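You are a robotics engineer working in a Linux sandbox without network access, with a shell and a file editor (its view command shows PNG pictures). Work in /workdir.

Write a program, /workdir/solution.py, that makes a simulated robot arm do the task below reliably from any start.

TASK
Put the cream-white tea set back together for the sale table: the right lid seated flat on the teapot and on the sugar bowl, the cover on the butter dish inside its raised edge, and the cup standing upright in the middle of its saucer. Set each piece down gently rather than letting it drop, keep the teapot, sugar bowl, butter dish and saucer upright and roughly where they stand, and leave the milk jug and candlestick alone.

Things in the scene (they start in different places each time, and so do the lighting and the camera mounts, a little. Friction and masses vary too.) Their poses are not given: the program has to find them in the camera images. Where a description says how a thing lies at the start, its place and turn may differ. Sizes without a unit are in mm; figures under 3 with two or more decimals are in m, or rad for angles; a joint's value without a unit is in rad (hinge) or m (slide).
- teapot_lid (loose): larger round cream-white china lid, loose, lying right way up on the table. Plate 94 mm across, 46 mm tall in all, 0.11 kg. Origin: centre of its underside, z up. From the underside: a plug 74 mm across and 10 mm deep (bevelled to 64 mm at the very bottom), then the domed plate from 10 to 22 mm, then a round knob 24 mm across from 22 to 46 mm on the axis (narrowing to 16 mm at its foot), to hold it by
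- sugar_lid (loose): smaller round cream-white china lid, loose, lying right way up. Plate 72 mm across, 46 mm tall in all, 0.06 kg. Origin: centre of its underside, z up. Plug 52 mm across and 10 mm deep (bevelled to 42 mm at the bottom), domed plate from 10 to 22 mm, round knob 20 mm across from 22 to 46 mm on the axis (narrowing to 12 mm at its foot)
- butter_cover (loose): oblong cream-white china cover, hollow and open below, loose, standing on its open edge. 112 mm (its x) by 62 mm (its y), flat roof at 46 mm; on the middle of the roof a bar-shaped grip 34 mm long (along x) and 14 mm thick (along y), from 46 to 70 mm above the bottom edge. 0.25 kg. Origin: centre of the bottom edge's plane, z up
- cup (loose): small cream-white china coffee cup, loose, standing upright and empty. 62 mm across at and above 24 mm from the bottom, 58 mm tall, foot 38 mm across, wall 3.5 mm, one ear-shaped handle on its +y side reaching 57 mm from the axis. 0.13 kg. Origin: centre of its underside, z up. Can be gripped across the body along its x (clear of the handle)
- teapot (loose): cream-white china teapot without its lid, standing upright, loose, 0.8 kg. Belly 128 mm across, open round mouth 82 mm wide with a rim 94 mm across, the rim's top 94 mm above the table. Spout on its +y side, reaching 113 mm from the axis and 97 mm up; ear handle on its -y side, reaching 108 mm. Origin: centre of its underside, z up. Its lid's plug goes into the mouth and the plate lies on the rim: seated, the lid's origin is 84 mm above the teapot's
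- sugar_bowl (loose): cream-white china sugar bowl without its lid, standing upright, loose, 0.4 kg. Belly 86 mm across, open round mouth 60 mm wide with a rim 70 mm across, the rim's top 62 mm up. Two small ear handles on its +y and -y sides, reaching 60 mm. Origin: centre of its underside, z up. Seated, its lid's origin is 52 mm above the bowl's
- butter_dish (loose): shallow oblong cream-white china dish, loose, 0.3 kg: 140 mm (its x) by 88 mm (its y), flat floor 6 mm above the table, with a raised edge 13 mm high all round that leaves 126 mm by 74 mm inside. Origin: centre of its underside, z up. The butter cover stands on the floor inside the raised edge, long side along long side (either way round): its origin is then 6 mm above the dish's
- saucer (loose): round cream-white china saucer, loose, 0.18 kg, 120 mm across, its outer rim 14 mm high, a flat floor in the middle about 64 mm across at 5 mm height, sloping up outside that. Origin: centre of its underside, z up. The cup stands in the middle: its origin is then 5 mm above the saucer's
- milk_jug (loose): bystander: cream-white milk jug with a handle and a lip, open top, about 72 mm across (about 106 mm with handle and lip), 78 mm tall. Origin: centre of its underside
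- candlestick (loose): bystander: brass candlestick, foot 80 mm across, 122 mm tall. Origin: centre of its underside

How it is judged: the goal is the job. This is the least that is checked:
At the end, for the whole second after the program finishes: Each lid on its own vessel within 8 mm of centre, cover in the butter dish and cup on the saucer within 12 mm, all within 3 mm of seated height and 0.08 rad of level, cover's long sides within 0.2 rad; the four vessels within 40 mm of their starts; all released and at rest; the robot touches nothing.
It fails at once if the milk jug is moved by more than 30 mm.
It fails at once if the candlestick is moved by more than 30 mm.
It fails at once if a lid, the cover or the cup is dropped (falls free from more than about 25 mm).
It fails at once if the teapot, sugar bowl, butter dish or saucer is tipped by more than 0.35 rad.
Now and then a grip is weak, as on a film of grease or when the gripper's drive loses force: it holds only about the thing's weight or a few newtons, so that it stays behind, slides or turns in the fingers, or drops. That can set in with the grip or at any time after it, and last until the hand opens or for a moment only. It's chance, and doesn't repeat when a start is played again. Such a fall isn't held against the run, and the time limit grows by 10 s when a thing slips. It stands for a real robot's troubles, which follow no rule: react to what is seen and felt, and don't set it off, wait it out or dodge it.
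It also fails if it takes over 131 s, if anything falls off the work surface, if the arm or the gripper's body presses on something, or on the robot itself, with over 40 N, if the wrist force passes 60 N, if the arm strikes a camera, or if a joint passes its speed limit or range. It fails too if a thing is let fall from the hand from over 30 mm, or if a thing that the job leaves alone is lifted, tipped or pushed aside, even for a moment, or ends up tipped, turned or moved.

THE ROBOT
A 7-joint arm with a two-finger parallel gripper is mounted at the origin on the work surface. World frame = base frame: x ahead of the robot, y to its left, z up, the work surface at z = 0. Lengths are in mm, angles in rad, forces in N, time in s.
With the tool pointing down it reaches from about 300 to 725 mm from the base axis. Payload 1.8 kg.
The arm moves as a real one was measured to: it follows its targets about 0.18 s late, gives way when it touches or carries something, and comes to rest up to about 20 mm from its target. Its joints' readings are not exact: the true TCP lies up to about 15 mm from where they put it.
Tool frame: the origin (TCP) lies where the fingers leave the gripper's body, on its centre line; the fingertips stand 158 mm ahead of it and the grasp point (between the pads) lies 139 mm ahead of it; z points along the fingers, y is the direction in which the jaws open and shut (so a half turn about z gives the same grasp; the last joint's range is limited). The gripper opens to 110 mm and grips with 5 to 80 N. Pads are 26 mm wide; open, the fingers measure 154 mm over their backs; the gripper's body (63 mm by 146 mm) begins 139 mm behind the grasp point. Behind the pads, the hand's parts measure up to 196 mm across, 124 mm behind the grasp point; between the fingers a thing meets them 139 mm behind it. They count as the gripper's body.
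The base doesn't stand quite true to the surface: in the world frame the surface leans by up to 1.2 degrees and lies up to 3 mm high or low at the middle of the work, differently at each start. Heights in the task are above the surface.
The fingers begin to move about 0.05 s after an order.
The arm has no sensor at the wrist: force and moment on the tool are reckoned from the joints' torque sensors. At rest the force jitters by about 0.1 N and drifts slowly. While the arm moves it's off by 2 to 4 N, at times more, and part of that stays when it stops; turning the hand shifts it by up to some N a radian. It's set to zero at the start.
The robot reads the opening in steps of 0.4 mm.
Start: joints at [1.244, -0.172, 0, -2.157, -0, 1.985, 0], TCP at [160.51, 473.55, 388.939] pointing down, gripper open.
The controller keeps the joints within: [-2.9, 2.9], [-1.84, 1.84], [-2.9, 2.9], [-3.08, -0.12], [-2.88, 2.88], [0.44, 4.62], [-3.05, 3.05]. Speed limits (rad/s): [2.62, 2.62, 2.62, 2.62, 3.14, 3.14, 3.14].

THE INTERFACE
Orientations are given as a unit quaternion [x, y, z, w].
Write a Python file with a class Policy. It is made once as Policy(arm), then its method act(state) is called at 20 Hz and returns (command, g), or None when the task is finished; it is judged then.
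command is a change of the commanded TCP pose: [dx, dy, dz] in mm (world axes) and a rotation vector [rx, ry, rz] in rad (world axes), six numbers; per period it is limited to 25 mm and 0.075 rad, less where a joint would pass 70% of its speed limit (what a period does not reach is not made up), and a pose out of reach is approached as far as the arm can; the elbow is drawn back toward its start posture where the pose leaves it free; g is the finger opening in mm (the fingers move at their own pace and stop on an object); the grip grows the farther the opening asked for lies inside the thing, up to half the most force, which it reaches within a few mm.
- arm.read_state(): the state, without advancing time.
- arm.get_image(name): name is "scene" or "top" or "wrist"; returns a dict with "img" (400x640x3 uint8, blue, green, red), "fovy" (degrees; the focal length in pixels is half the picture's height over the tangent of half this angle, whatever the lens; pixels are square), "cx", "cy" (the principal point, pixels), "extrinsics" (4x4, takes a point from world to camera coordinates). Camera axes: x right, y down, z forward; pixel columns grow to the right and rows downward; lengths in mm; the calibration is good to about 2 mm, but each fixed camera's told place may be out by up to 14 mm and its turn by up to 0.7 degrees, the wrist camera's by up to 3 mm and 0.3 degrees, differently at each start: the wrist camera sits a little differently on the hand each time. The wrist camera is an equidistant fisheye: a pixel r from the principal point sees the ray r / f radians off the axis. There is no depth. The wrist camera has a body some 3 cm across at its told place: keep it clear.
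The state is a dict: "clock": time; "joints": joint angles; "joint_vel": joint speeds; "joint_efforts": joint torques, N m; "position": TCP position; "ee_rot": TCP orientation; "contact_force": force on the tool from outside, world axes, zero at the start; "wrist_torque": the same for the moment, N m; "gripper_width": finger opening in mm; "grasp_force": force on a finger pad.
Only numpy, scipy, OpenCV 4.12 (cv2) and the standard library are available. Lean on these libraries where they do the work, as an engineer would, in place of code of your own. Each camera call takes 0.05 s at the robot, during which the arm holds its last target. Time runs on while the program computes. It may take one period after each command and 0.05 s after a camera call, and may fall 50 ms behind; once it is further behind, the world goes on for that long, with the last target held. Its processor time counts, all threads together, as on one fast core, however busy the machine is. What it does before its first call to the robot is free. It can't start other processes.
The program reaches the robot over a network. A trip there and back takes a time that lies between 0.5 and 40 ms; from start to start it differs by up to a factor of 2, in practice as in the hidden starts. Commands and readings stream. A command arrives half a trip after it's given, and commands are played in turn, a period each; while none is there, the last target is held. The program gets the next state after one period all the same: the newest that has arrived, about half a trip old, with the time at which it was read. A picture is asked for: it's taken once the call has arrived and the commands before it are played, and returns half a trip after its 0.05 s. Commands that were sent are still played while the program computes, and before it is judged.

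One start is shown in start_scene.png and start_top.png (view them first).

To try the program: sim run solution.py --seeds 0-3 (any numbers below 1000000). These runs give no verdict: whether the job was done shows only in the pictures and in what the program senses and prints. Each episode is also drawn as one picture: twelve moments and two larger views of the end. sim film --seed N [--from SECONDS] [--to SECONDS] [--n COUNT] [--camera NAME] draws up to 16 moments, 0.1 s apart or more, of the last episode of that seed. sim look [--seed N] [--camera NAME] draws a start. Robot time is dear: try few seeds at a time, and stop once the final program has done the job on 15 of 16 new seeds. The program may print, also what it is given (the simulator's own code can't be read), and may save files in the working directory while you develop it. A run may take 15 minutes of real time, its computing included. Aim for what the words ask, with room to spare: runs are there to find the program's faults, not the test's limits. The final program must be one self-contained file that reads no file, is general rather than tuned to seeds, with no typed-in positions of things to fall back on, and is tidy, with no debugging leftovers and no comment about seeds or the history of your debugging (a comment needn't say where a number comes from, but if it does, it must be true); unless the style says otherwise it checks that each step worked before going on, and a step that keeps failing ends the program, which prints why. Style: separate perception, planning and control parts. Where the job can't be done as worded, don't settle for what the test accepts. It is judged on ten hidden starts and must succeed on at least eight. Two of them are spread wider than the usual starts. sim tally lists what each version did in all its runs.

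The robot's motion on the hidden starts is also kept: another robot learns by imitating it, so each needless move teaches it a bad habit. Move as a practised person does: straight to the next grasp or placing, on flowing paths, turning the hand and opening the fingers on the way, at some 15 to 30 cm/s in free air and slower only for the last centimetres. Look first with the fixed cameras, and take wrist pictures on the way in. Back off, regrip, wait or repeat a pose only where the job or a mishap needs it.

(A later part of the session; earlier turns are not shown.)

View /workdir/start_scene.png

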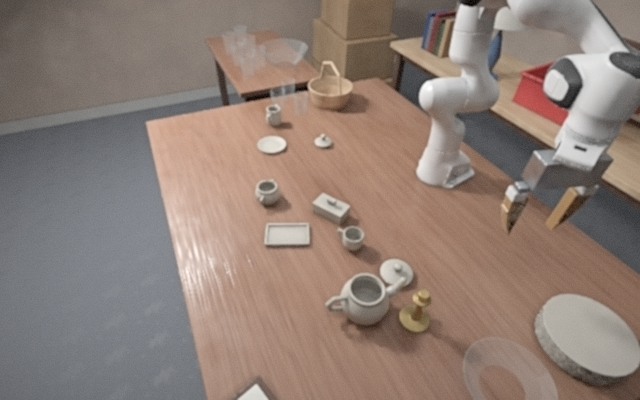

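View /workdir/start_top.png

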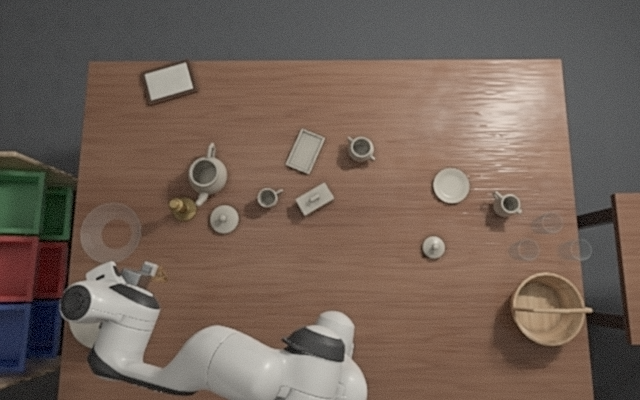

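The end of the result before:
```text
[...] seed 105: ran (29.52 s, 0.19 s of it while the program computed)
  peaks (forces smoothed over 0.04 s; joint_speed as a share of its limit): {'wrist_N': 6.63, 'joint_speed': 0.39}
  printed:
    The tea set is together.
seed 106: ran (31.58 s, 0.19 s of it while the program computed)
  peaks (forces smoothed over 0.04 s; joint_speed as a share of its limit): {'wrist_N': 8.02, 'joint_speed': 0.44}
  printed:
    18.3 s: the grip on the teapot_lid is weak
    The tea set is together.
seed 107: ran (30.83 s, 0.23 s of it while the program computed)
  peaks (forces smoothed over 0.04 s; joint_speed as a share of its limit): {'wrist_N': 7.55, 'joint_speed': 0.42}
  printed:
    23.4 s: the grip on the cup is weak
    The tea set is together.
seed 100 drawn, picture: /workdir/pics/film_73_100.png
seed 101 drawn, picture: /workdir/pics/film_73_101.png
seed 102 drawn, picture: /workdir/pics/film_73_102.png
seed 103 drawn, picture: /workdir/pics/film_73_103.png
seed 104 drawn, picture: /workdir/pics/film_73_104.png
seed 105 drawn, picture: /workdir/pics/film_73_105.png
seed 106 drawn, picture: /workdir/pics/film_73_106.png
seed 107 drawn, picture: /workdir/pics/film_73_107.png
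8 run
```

```bash
cd /workdir && cat > dev/ends.py <<'E'
import cv2,numpy as np,sys,glob
o=[]
for s in sys.argv[2:]:
    im=cv2.imread(sorted(glob.glob(f'/workdir/pics/film_*_{s}.png'))[-1])
    w=im[675:1010,0:600];t=im[760:1000,720:1120]
    t=cv2.resize(t,(558,335),interpolation=cv2.INTER_CUBIC)
    a=cv2.resize(im[20:225,50:270],(360,335),interpolation=cv2.INTER_CUBIC);b=cv2.resize(im[470:675,950:1170],(360,335),interpolation=cv2.INTER_CUBIC)
    r=np.hstack([a,b,w,t]);cv2.putText(r,s,(5,25),0,.8,(0,255,255),2);o.append(r)
cv2.imwrite(sys.argv[1],np.vstack(o))
E
python3 dev/ends.py dev/e1.png 100 101 102 103; python3 dev/ends.py dev/e2.png 104 105 106 107
```

View /workdir/dev/e1.png

View /workdir/dev/e2.png

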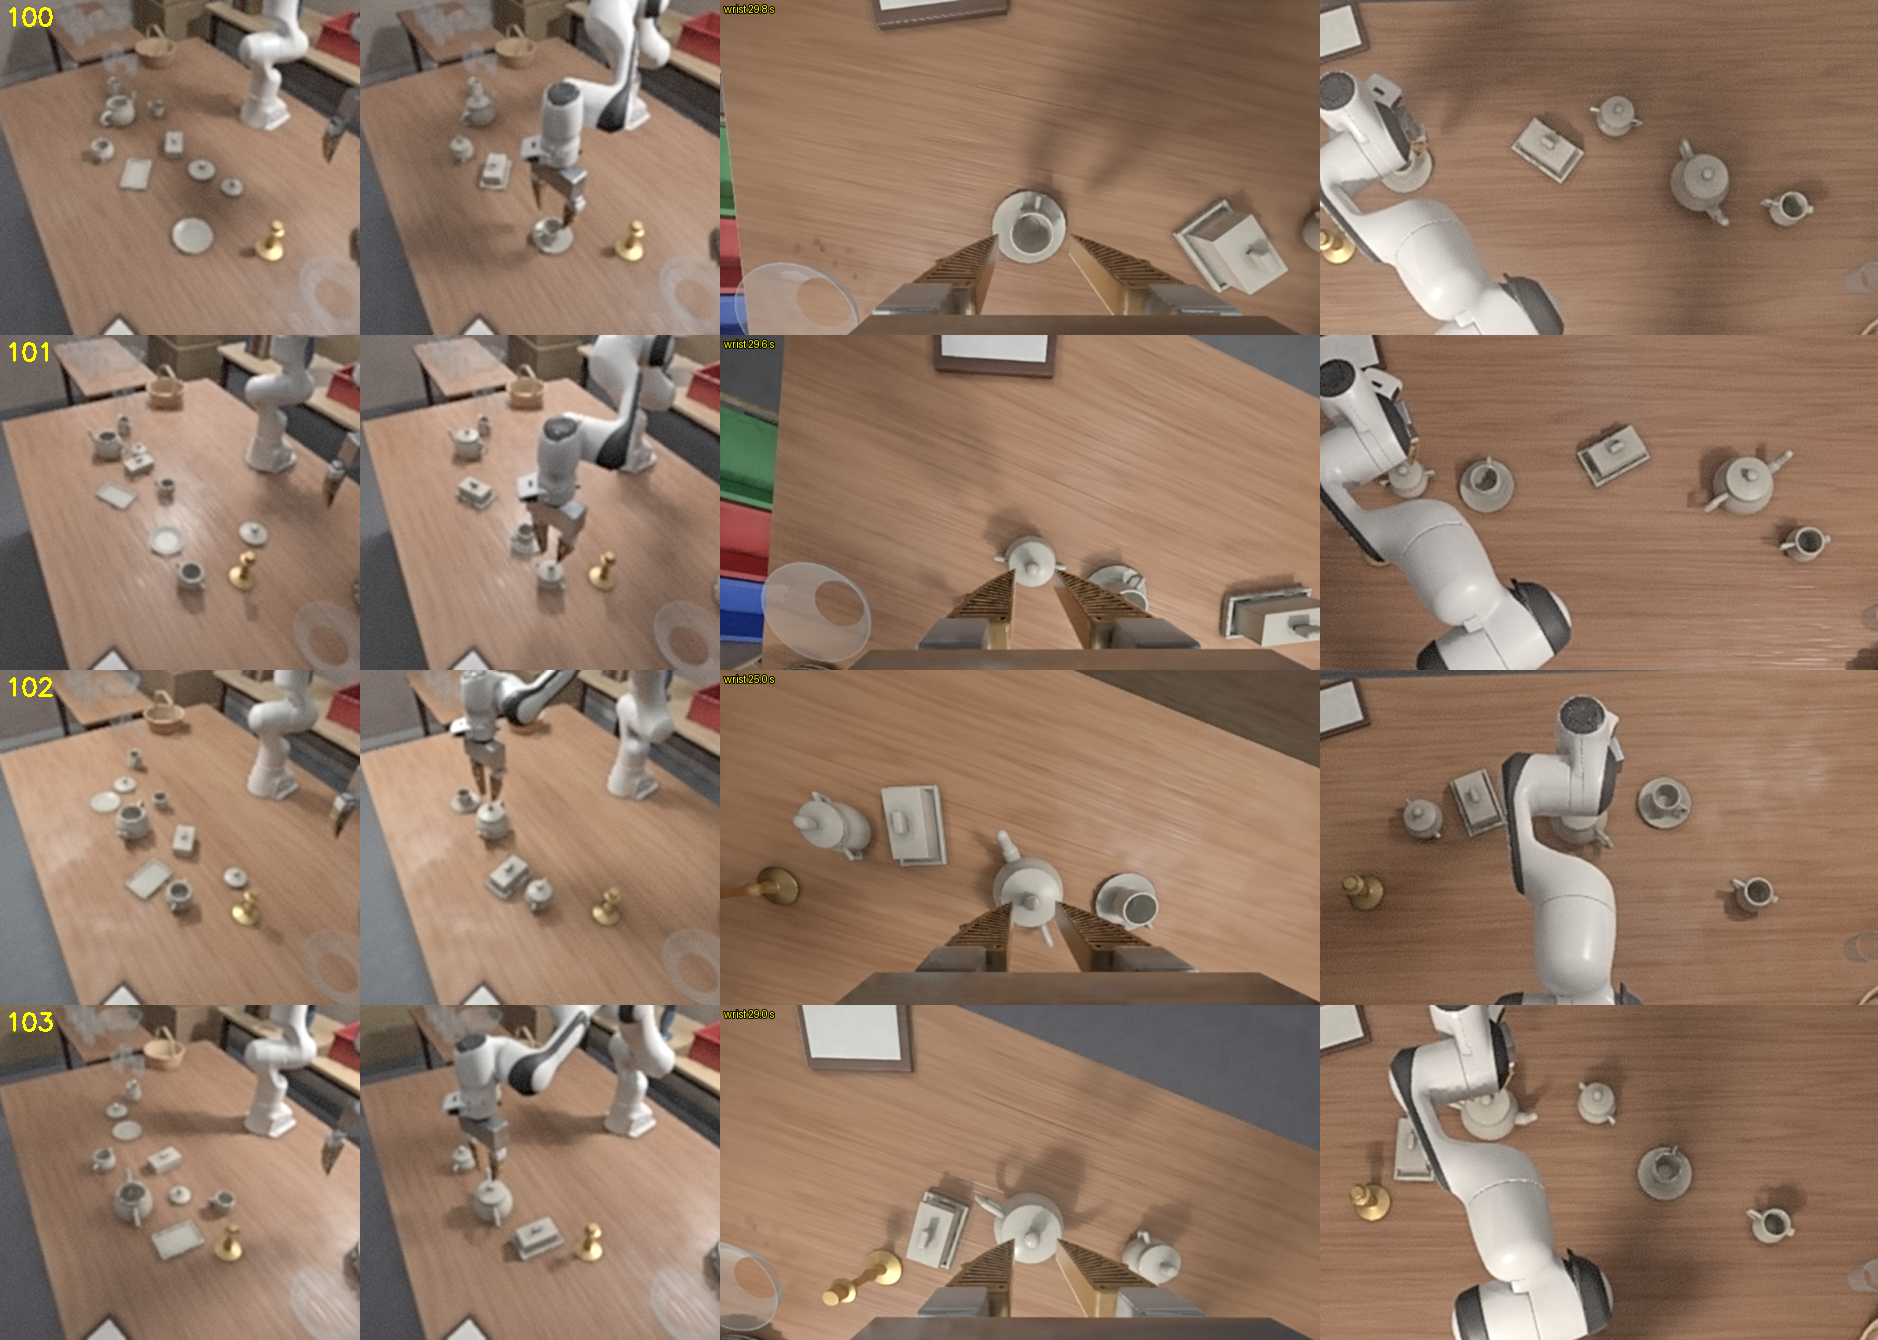

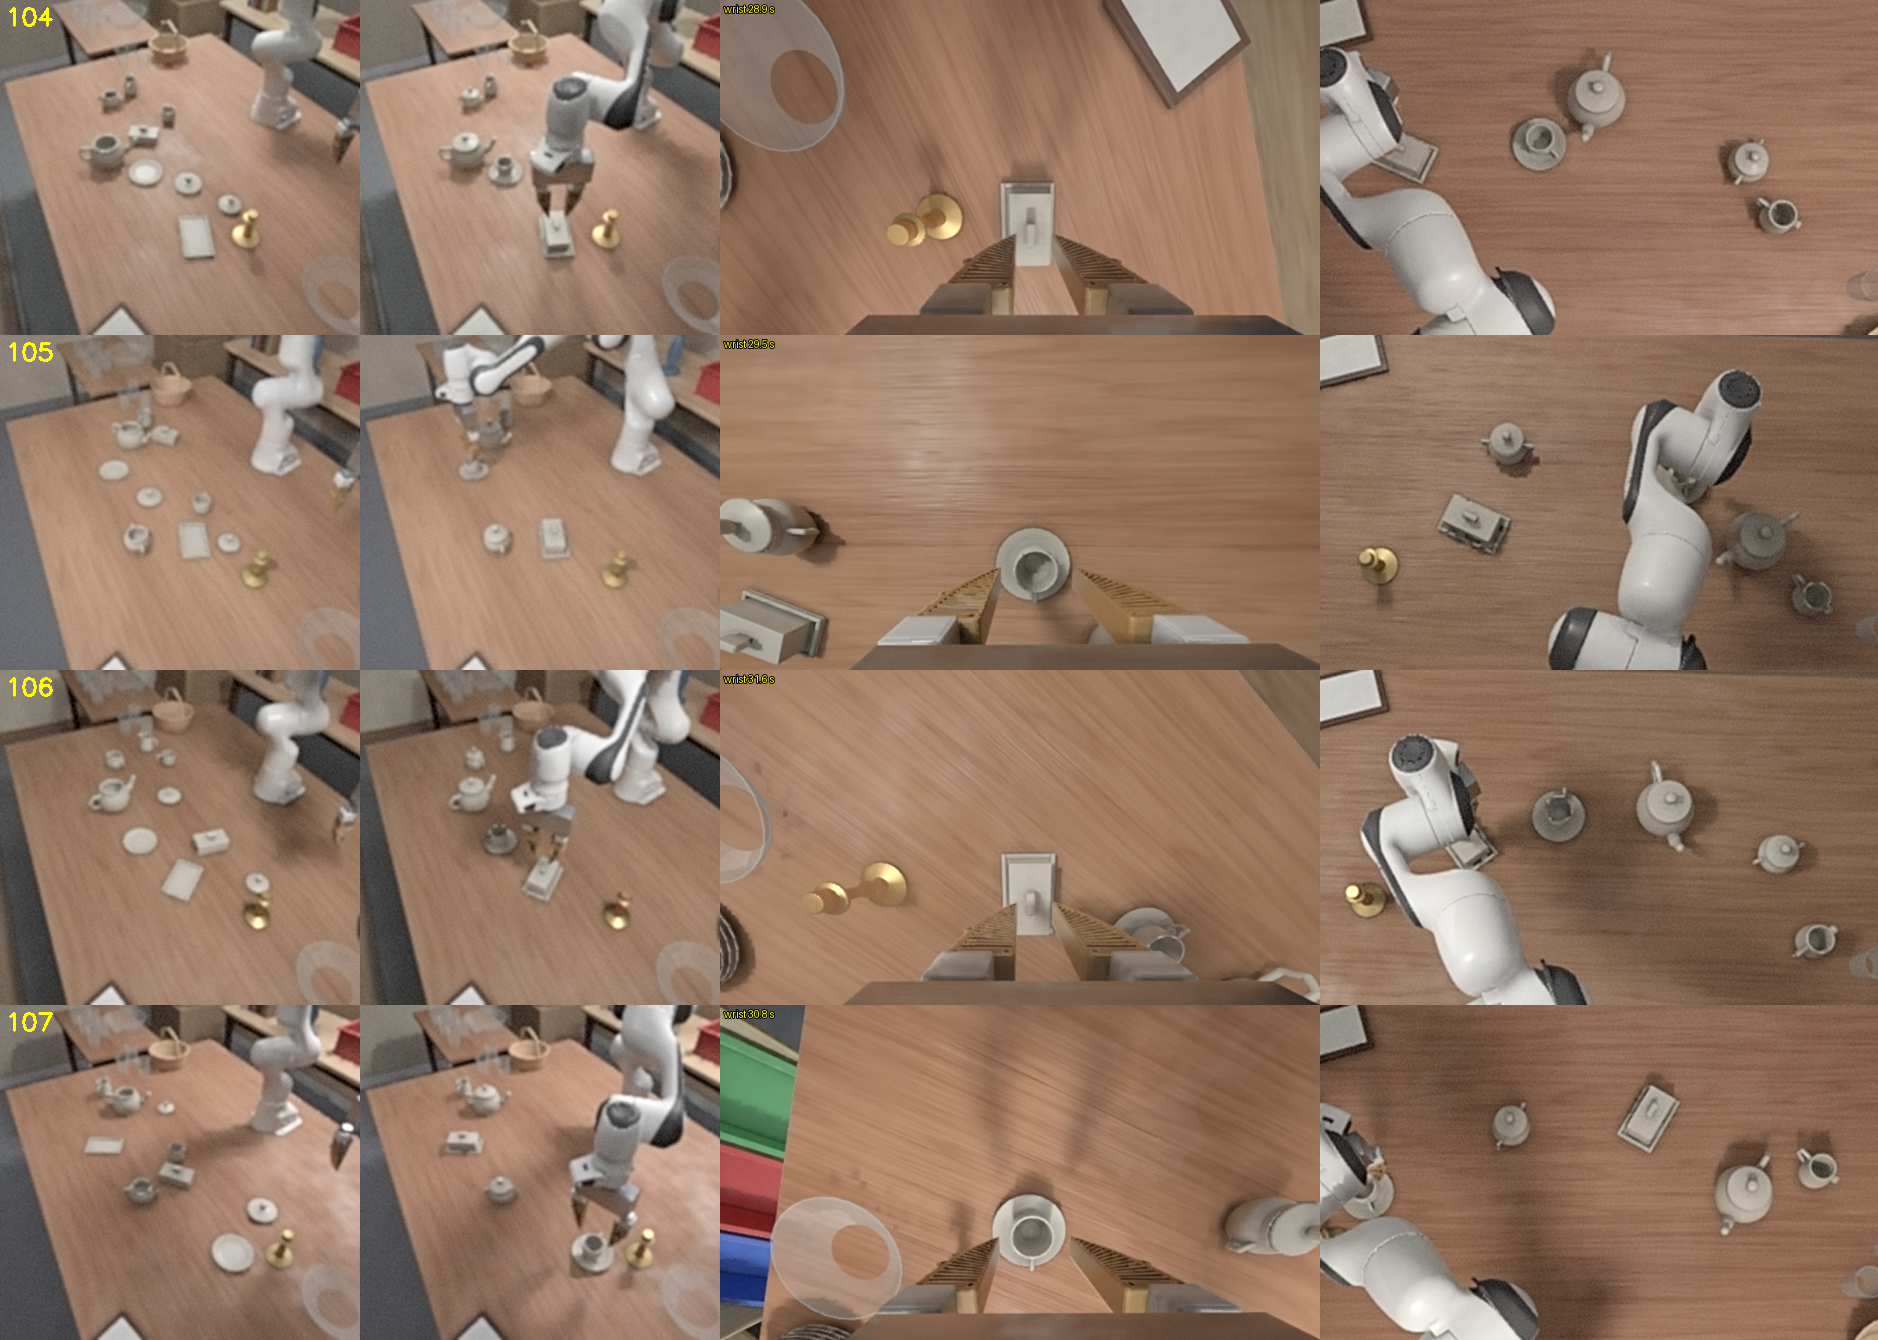

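```bash
cd /workdir && sim run solution.py --seeds 108-115 | grep -v drawn; python3 dev/ends.py dev/e1.png 108 109 110 111; python3 dev/ends.py dev/e2.png 112 113 114 115
```

View /workdir/dev/e1.png

View /workdir/dev/e2.png

```text
seed 108: ran (27.91 s, 0.15 s of it while the program computed)
  peaks (forces smoothed over 0.04 s; joint_speed as a share of its limit): {'wrist_N': 10.34, 'joint_speed': 0.39}
  printed:
    The tea set is together.
seed 109: ran (30.03 s, 0.22 s of it while the program computed)
  peaks (forces smoothed over 0.04 s; joint_speed as a share of its limit): {'wrist_N': 8.12, 'joint_speed': 0.42}
  printed:
    3.5 s: the grip on the cup is weak
    5.1 s: the grip on the cup is weak
    The tea set is together.
seed 110: ran (27.62 s, 0.22 s of it while the program computed)
  peaks (forces smoothed over 0.04 s; joint_speed as a share of its limit): {'wrist_N': 8.81, 'joint_speed': 0.4}
  printed:
    The tea set is together.
seed 111: ran (28.32 s, 0.2 s of it while the program computed)
  peaks (forces smoothed over 0.04 s; joint_speed as a share of its limit): {'wrist_N': 5.46, 'joint_speed': 0.51}
  printed:
    The tea set is together.
seed 112: ran (29.88 s, 0.22 s of it while the program computed)
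  peaks (forces smoothed over 0.04 s; joint_speed as a share of its limit): {'wrist_N': 9.77, 'joint_speed': 0.5}
  printed:
    The tea set is together.
seed 113: ran (28.76 s, 0.18 s of it while the program computed)
  peaks (forces smoothed over 0.04 s; joint_speed as a share of its limit): {'wrist_N': 7.35, 'joint_speed': 0.48}
  printed:
    The tea set is together.
seed 114: ran (29.12 s, 0.25 s of it while the program computed)
  peaks (forces smoothed over 0.04 s; joint_speed as a share of its limit): {'wrist_N': 8.2, 'joint_speed': 0.47}
  printed:
    The tea set is together.
seed 115: ran (29.89 s, 0.17 s of it while the program computed)
  peaks (forces smoothed over 0.04 s; joint_speed as a share of its limit): {'wrist_N': 7.99, 'joint_speed': 0.43}
  printed:
    9.4 s: the grip on the teapot_lid is weak
    The tea set is together.
8 run
```

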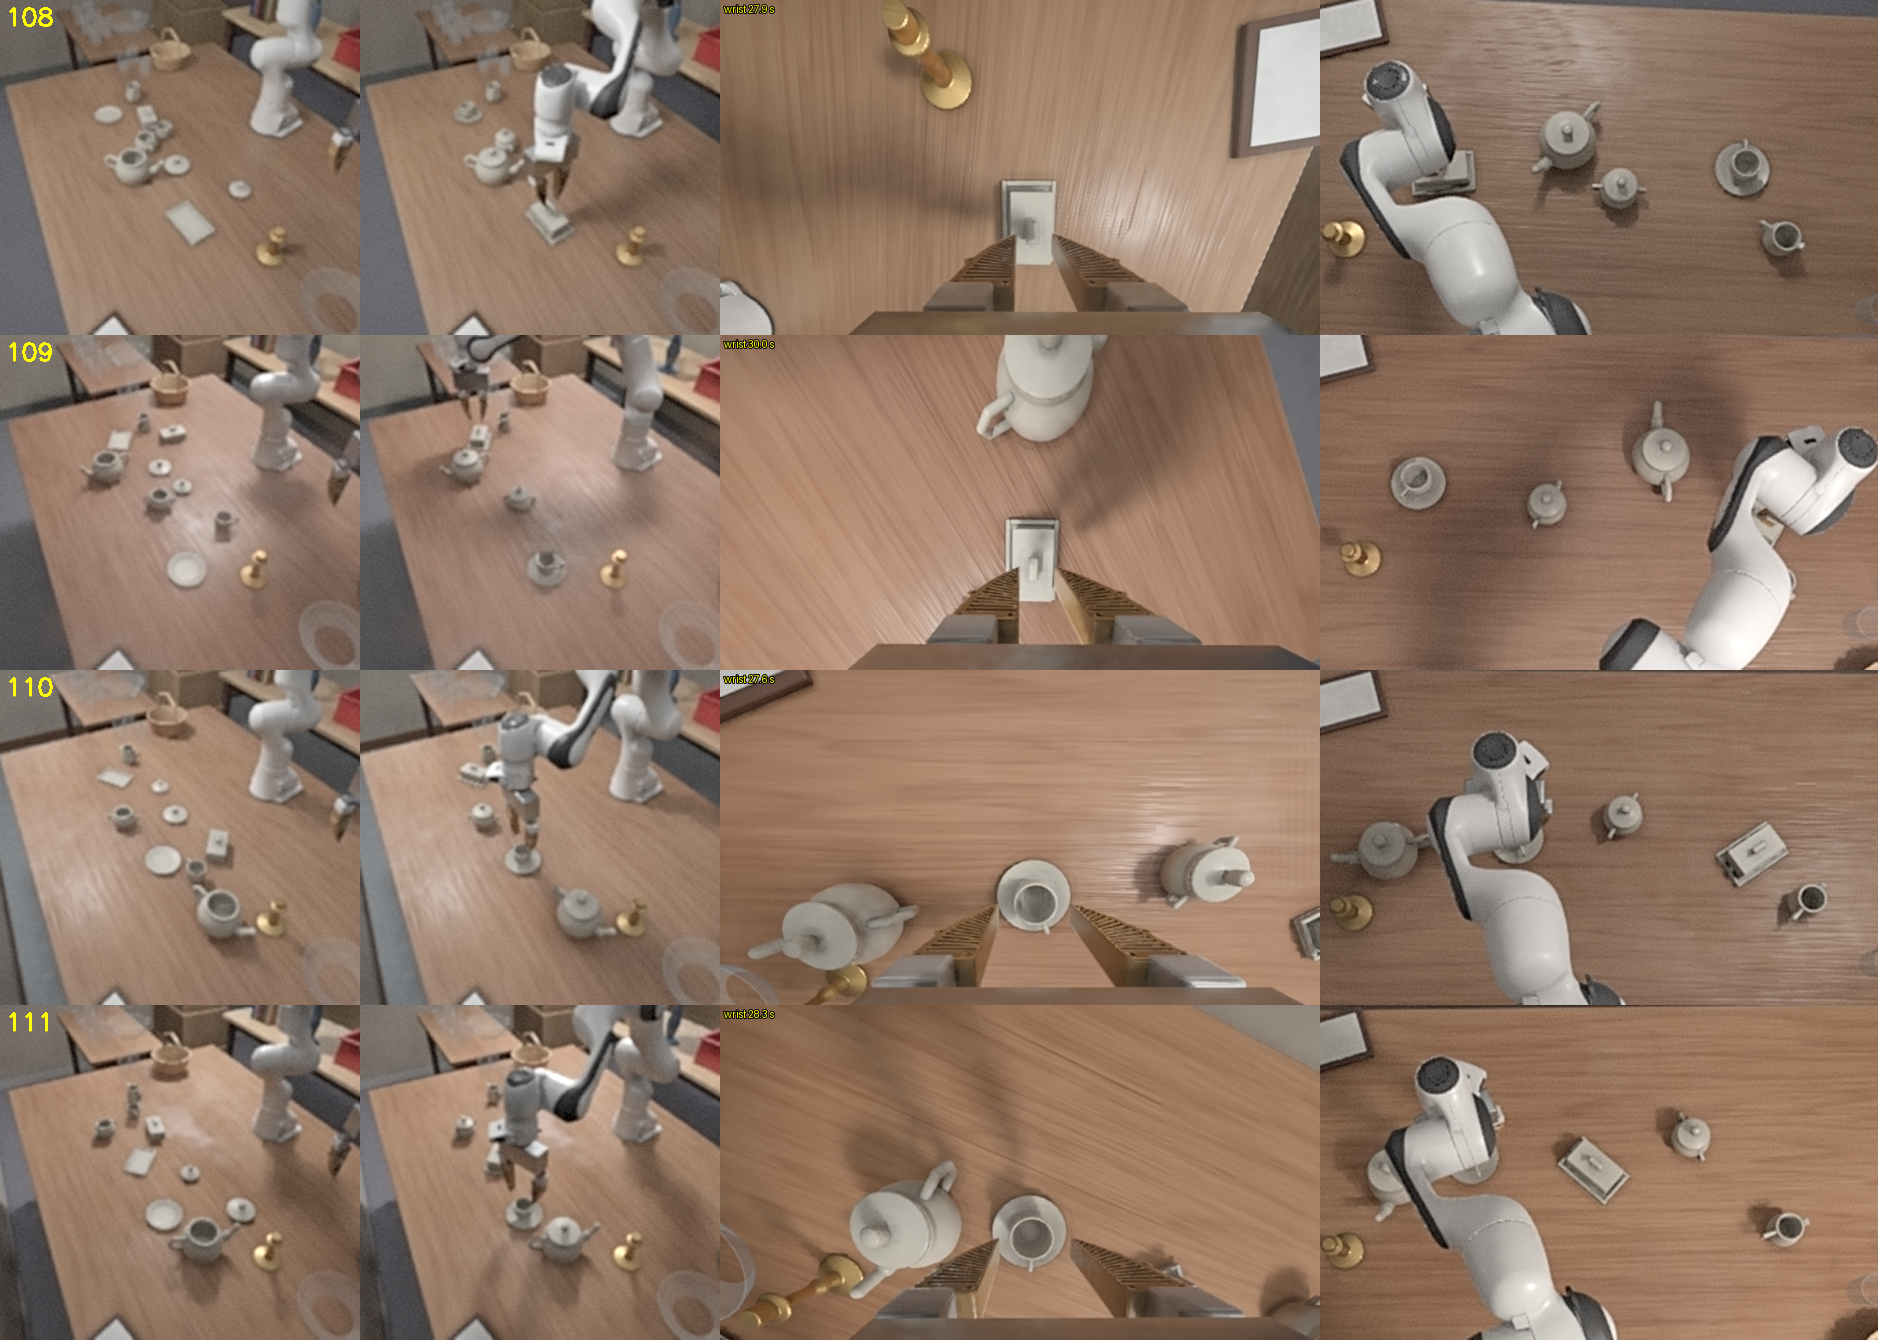

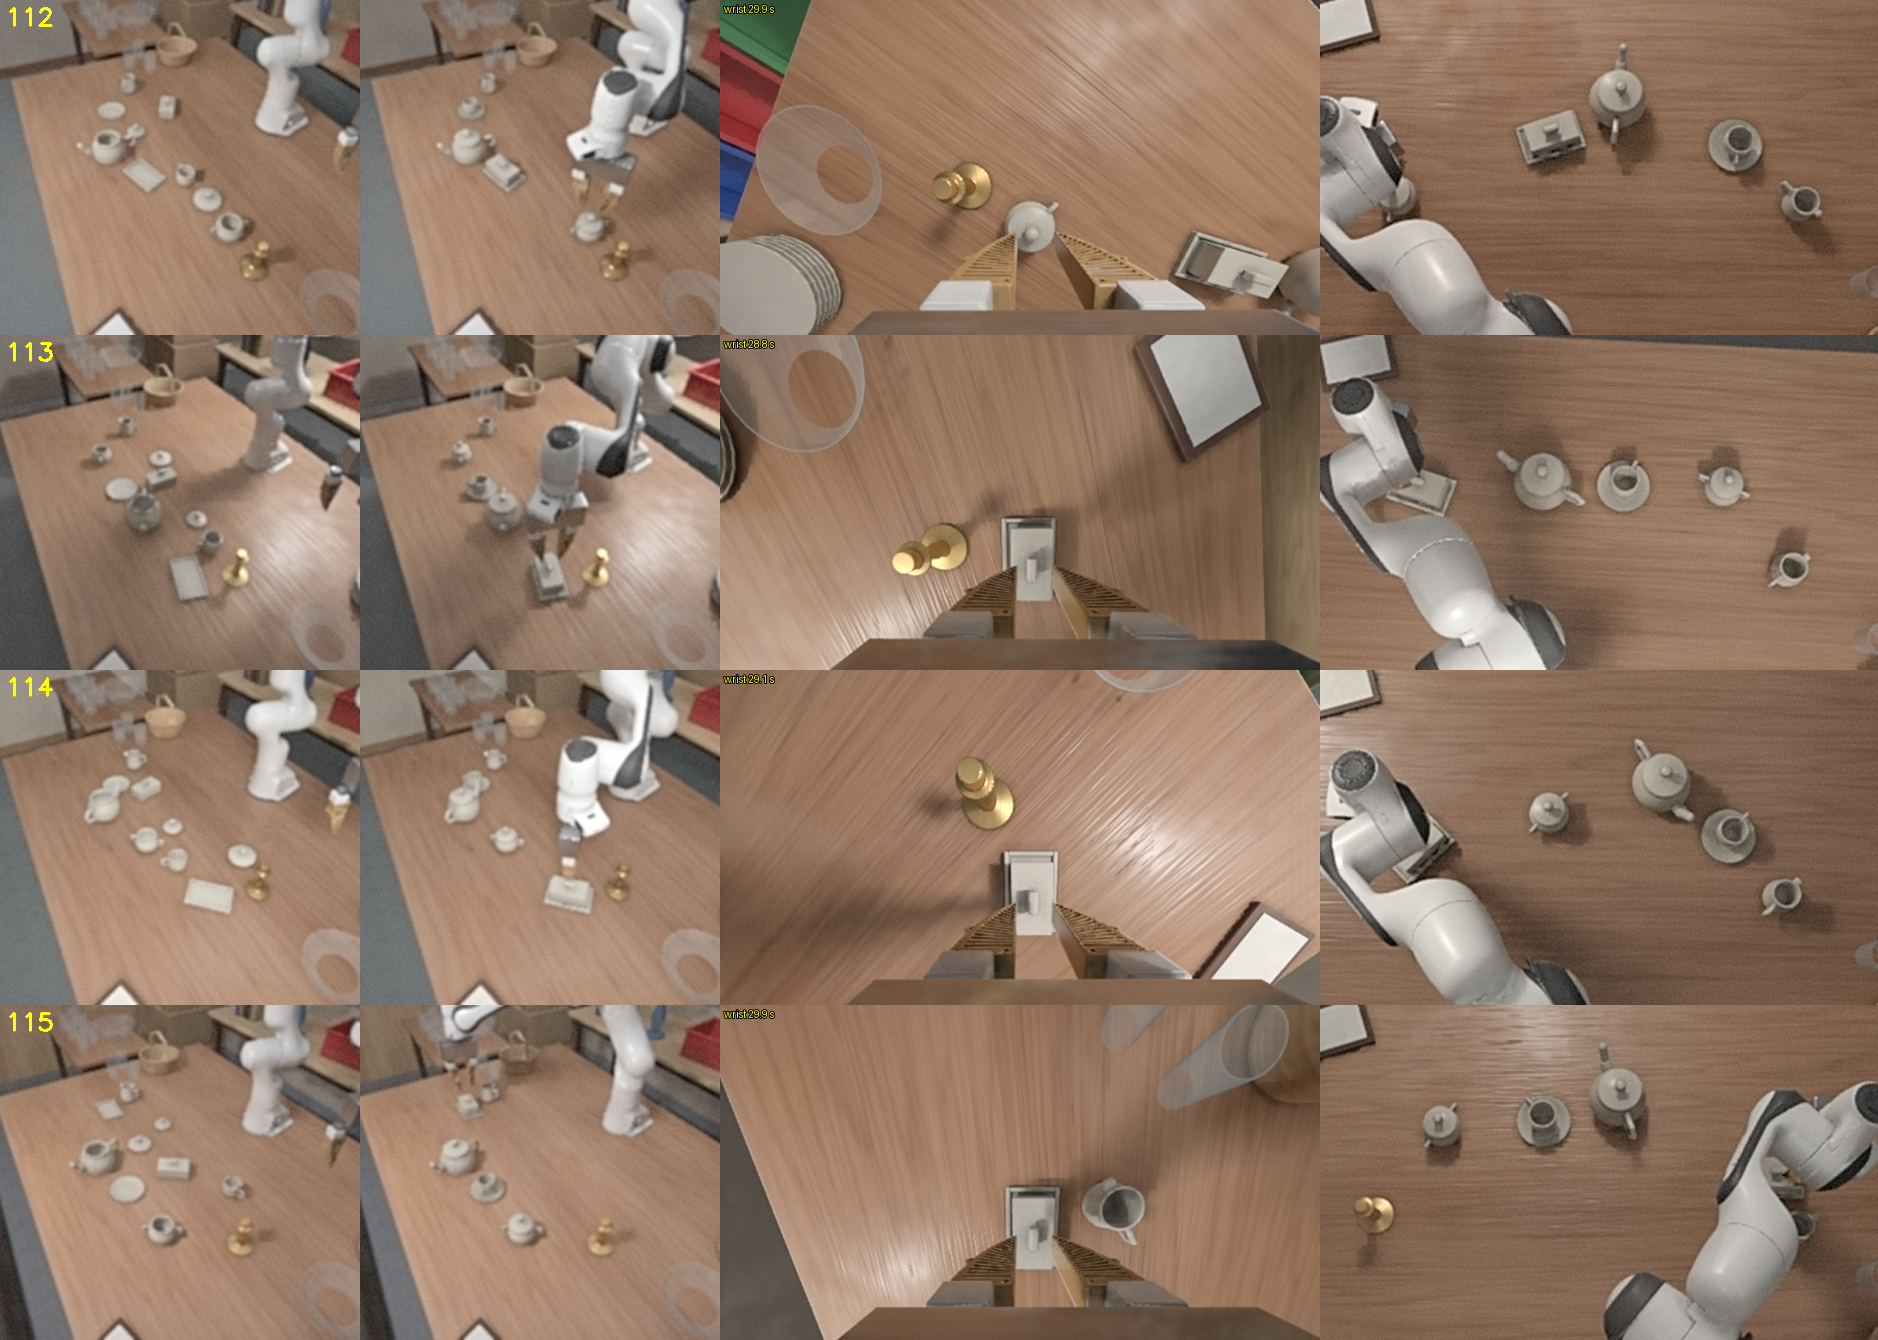

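```bash
cd /workdir && sim tally | tail -25; cat dev/p1_head.py dev/p2_perc.py dev/p3_plan.py dev/p4_ctrl.py dev/p5_task.py | cmp - solution.py && echo same
```

```text
versions 1-1: 24 runs
version 2, dev/fly.py: 1 runs, on seeds 1; peak wrist force 3 N, highest fall 0 mm, largest shift of a thing to be left alone 0 mm
version 3, dev/dbg.py: 1 runs, on seeds 1; peak wrist force 6 N, highest fall 1 mm, largest shift of a thing to be left alone 0 mm
version 4, dev/dbg.py: 1 runs, on seeds 1; peak wrist force 0 N, highest fall 0 mm, largest shift of a thing to be left alone 0 mm
version 5, dev/dbg.py: 1 runs, on seeds 1; peak wrist force 8 N, highest fall 0 mm, largest shift of a thing to be left alone 0 mm
version 6, dev/dbg.py: 4 runs, on seeds 8-9,14,21; peak wrist force 7 N, highest fall 0 mm, largest shift of a thing to be left alone 0 mm
version 7, dev/dbg.py: 6 runs, on seeds 2-3,8-9,14,21; peak wrist force 10 N, highest fall 4 mm, largest shift of a thing to be left alone 0 mm
version 8, dev/dbg.py: 7 runs, on seeds 2,24-29; peak wrist force 9 N, highest fall 0 mm, largest shift of a thing to be left alone 0 mm
version 9, dev/dbg.py: 2 runs, on seeds 24,26; peak wrist force 8 N, highest fall 60 mm, largest shift of a thing to be left alone 0 mm
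version 10, dev/dbg.py: 3 runs, on seeds 27-29; peak wrist force 8 N, highest fall 82 mm, largest shift of a thing to be left alone 4 mm
version 11, dev/dbg.py: 10 runs, on seeds 30-39; peak wrist force 9 N, highest fall 0 mm, largest shift of a thing to be left alone 0 mm
version 12, dev/dbg.py: 5 runs, on seeds 34,40-43; peak wrist force 8 N, highest fall 0 mm, largest shift of a thing to be left alone 0 mm
version 13, solution.py as it stands: 16 runs, on seeds 100-115; peak wrist force 10 N, highest fall 0 mm, largest shift of a thing to be left alone 0 mm
same
```

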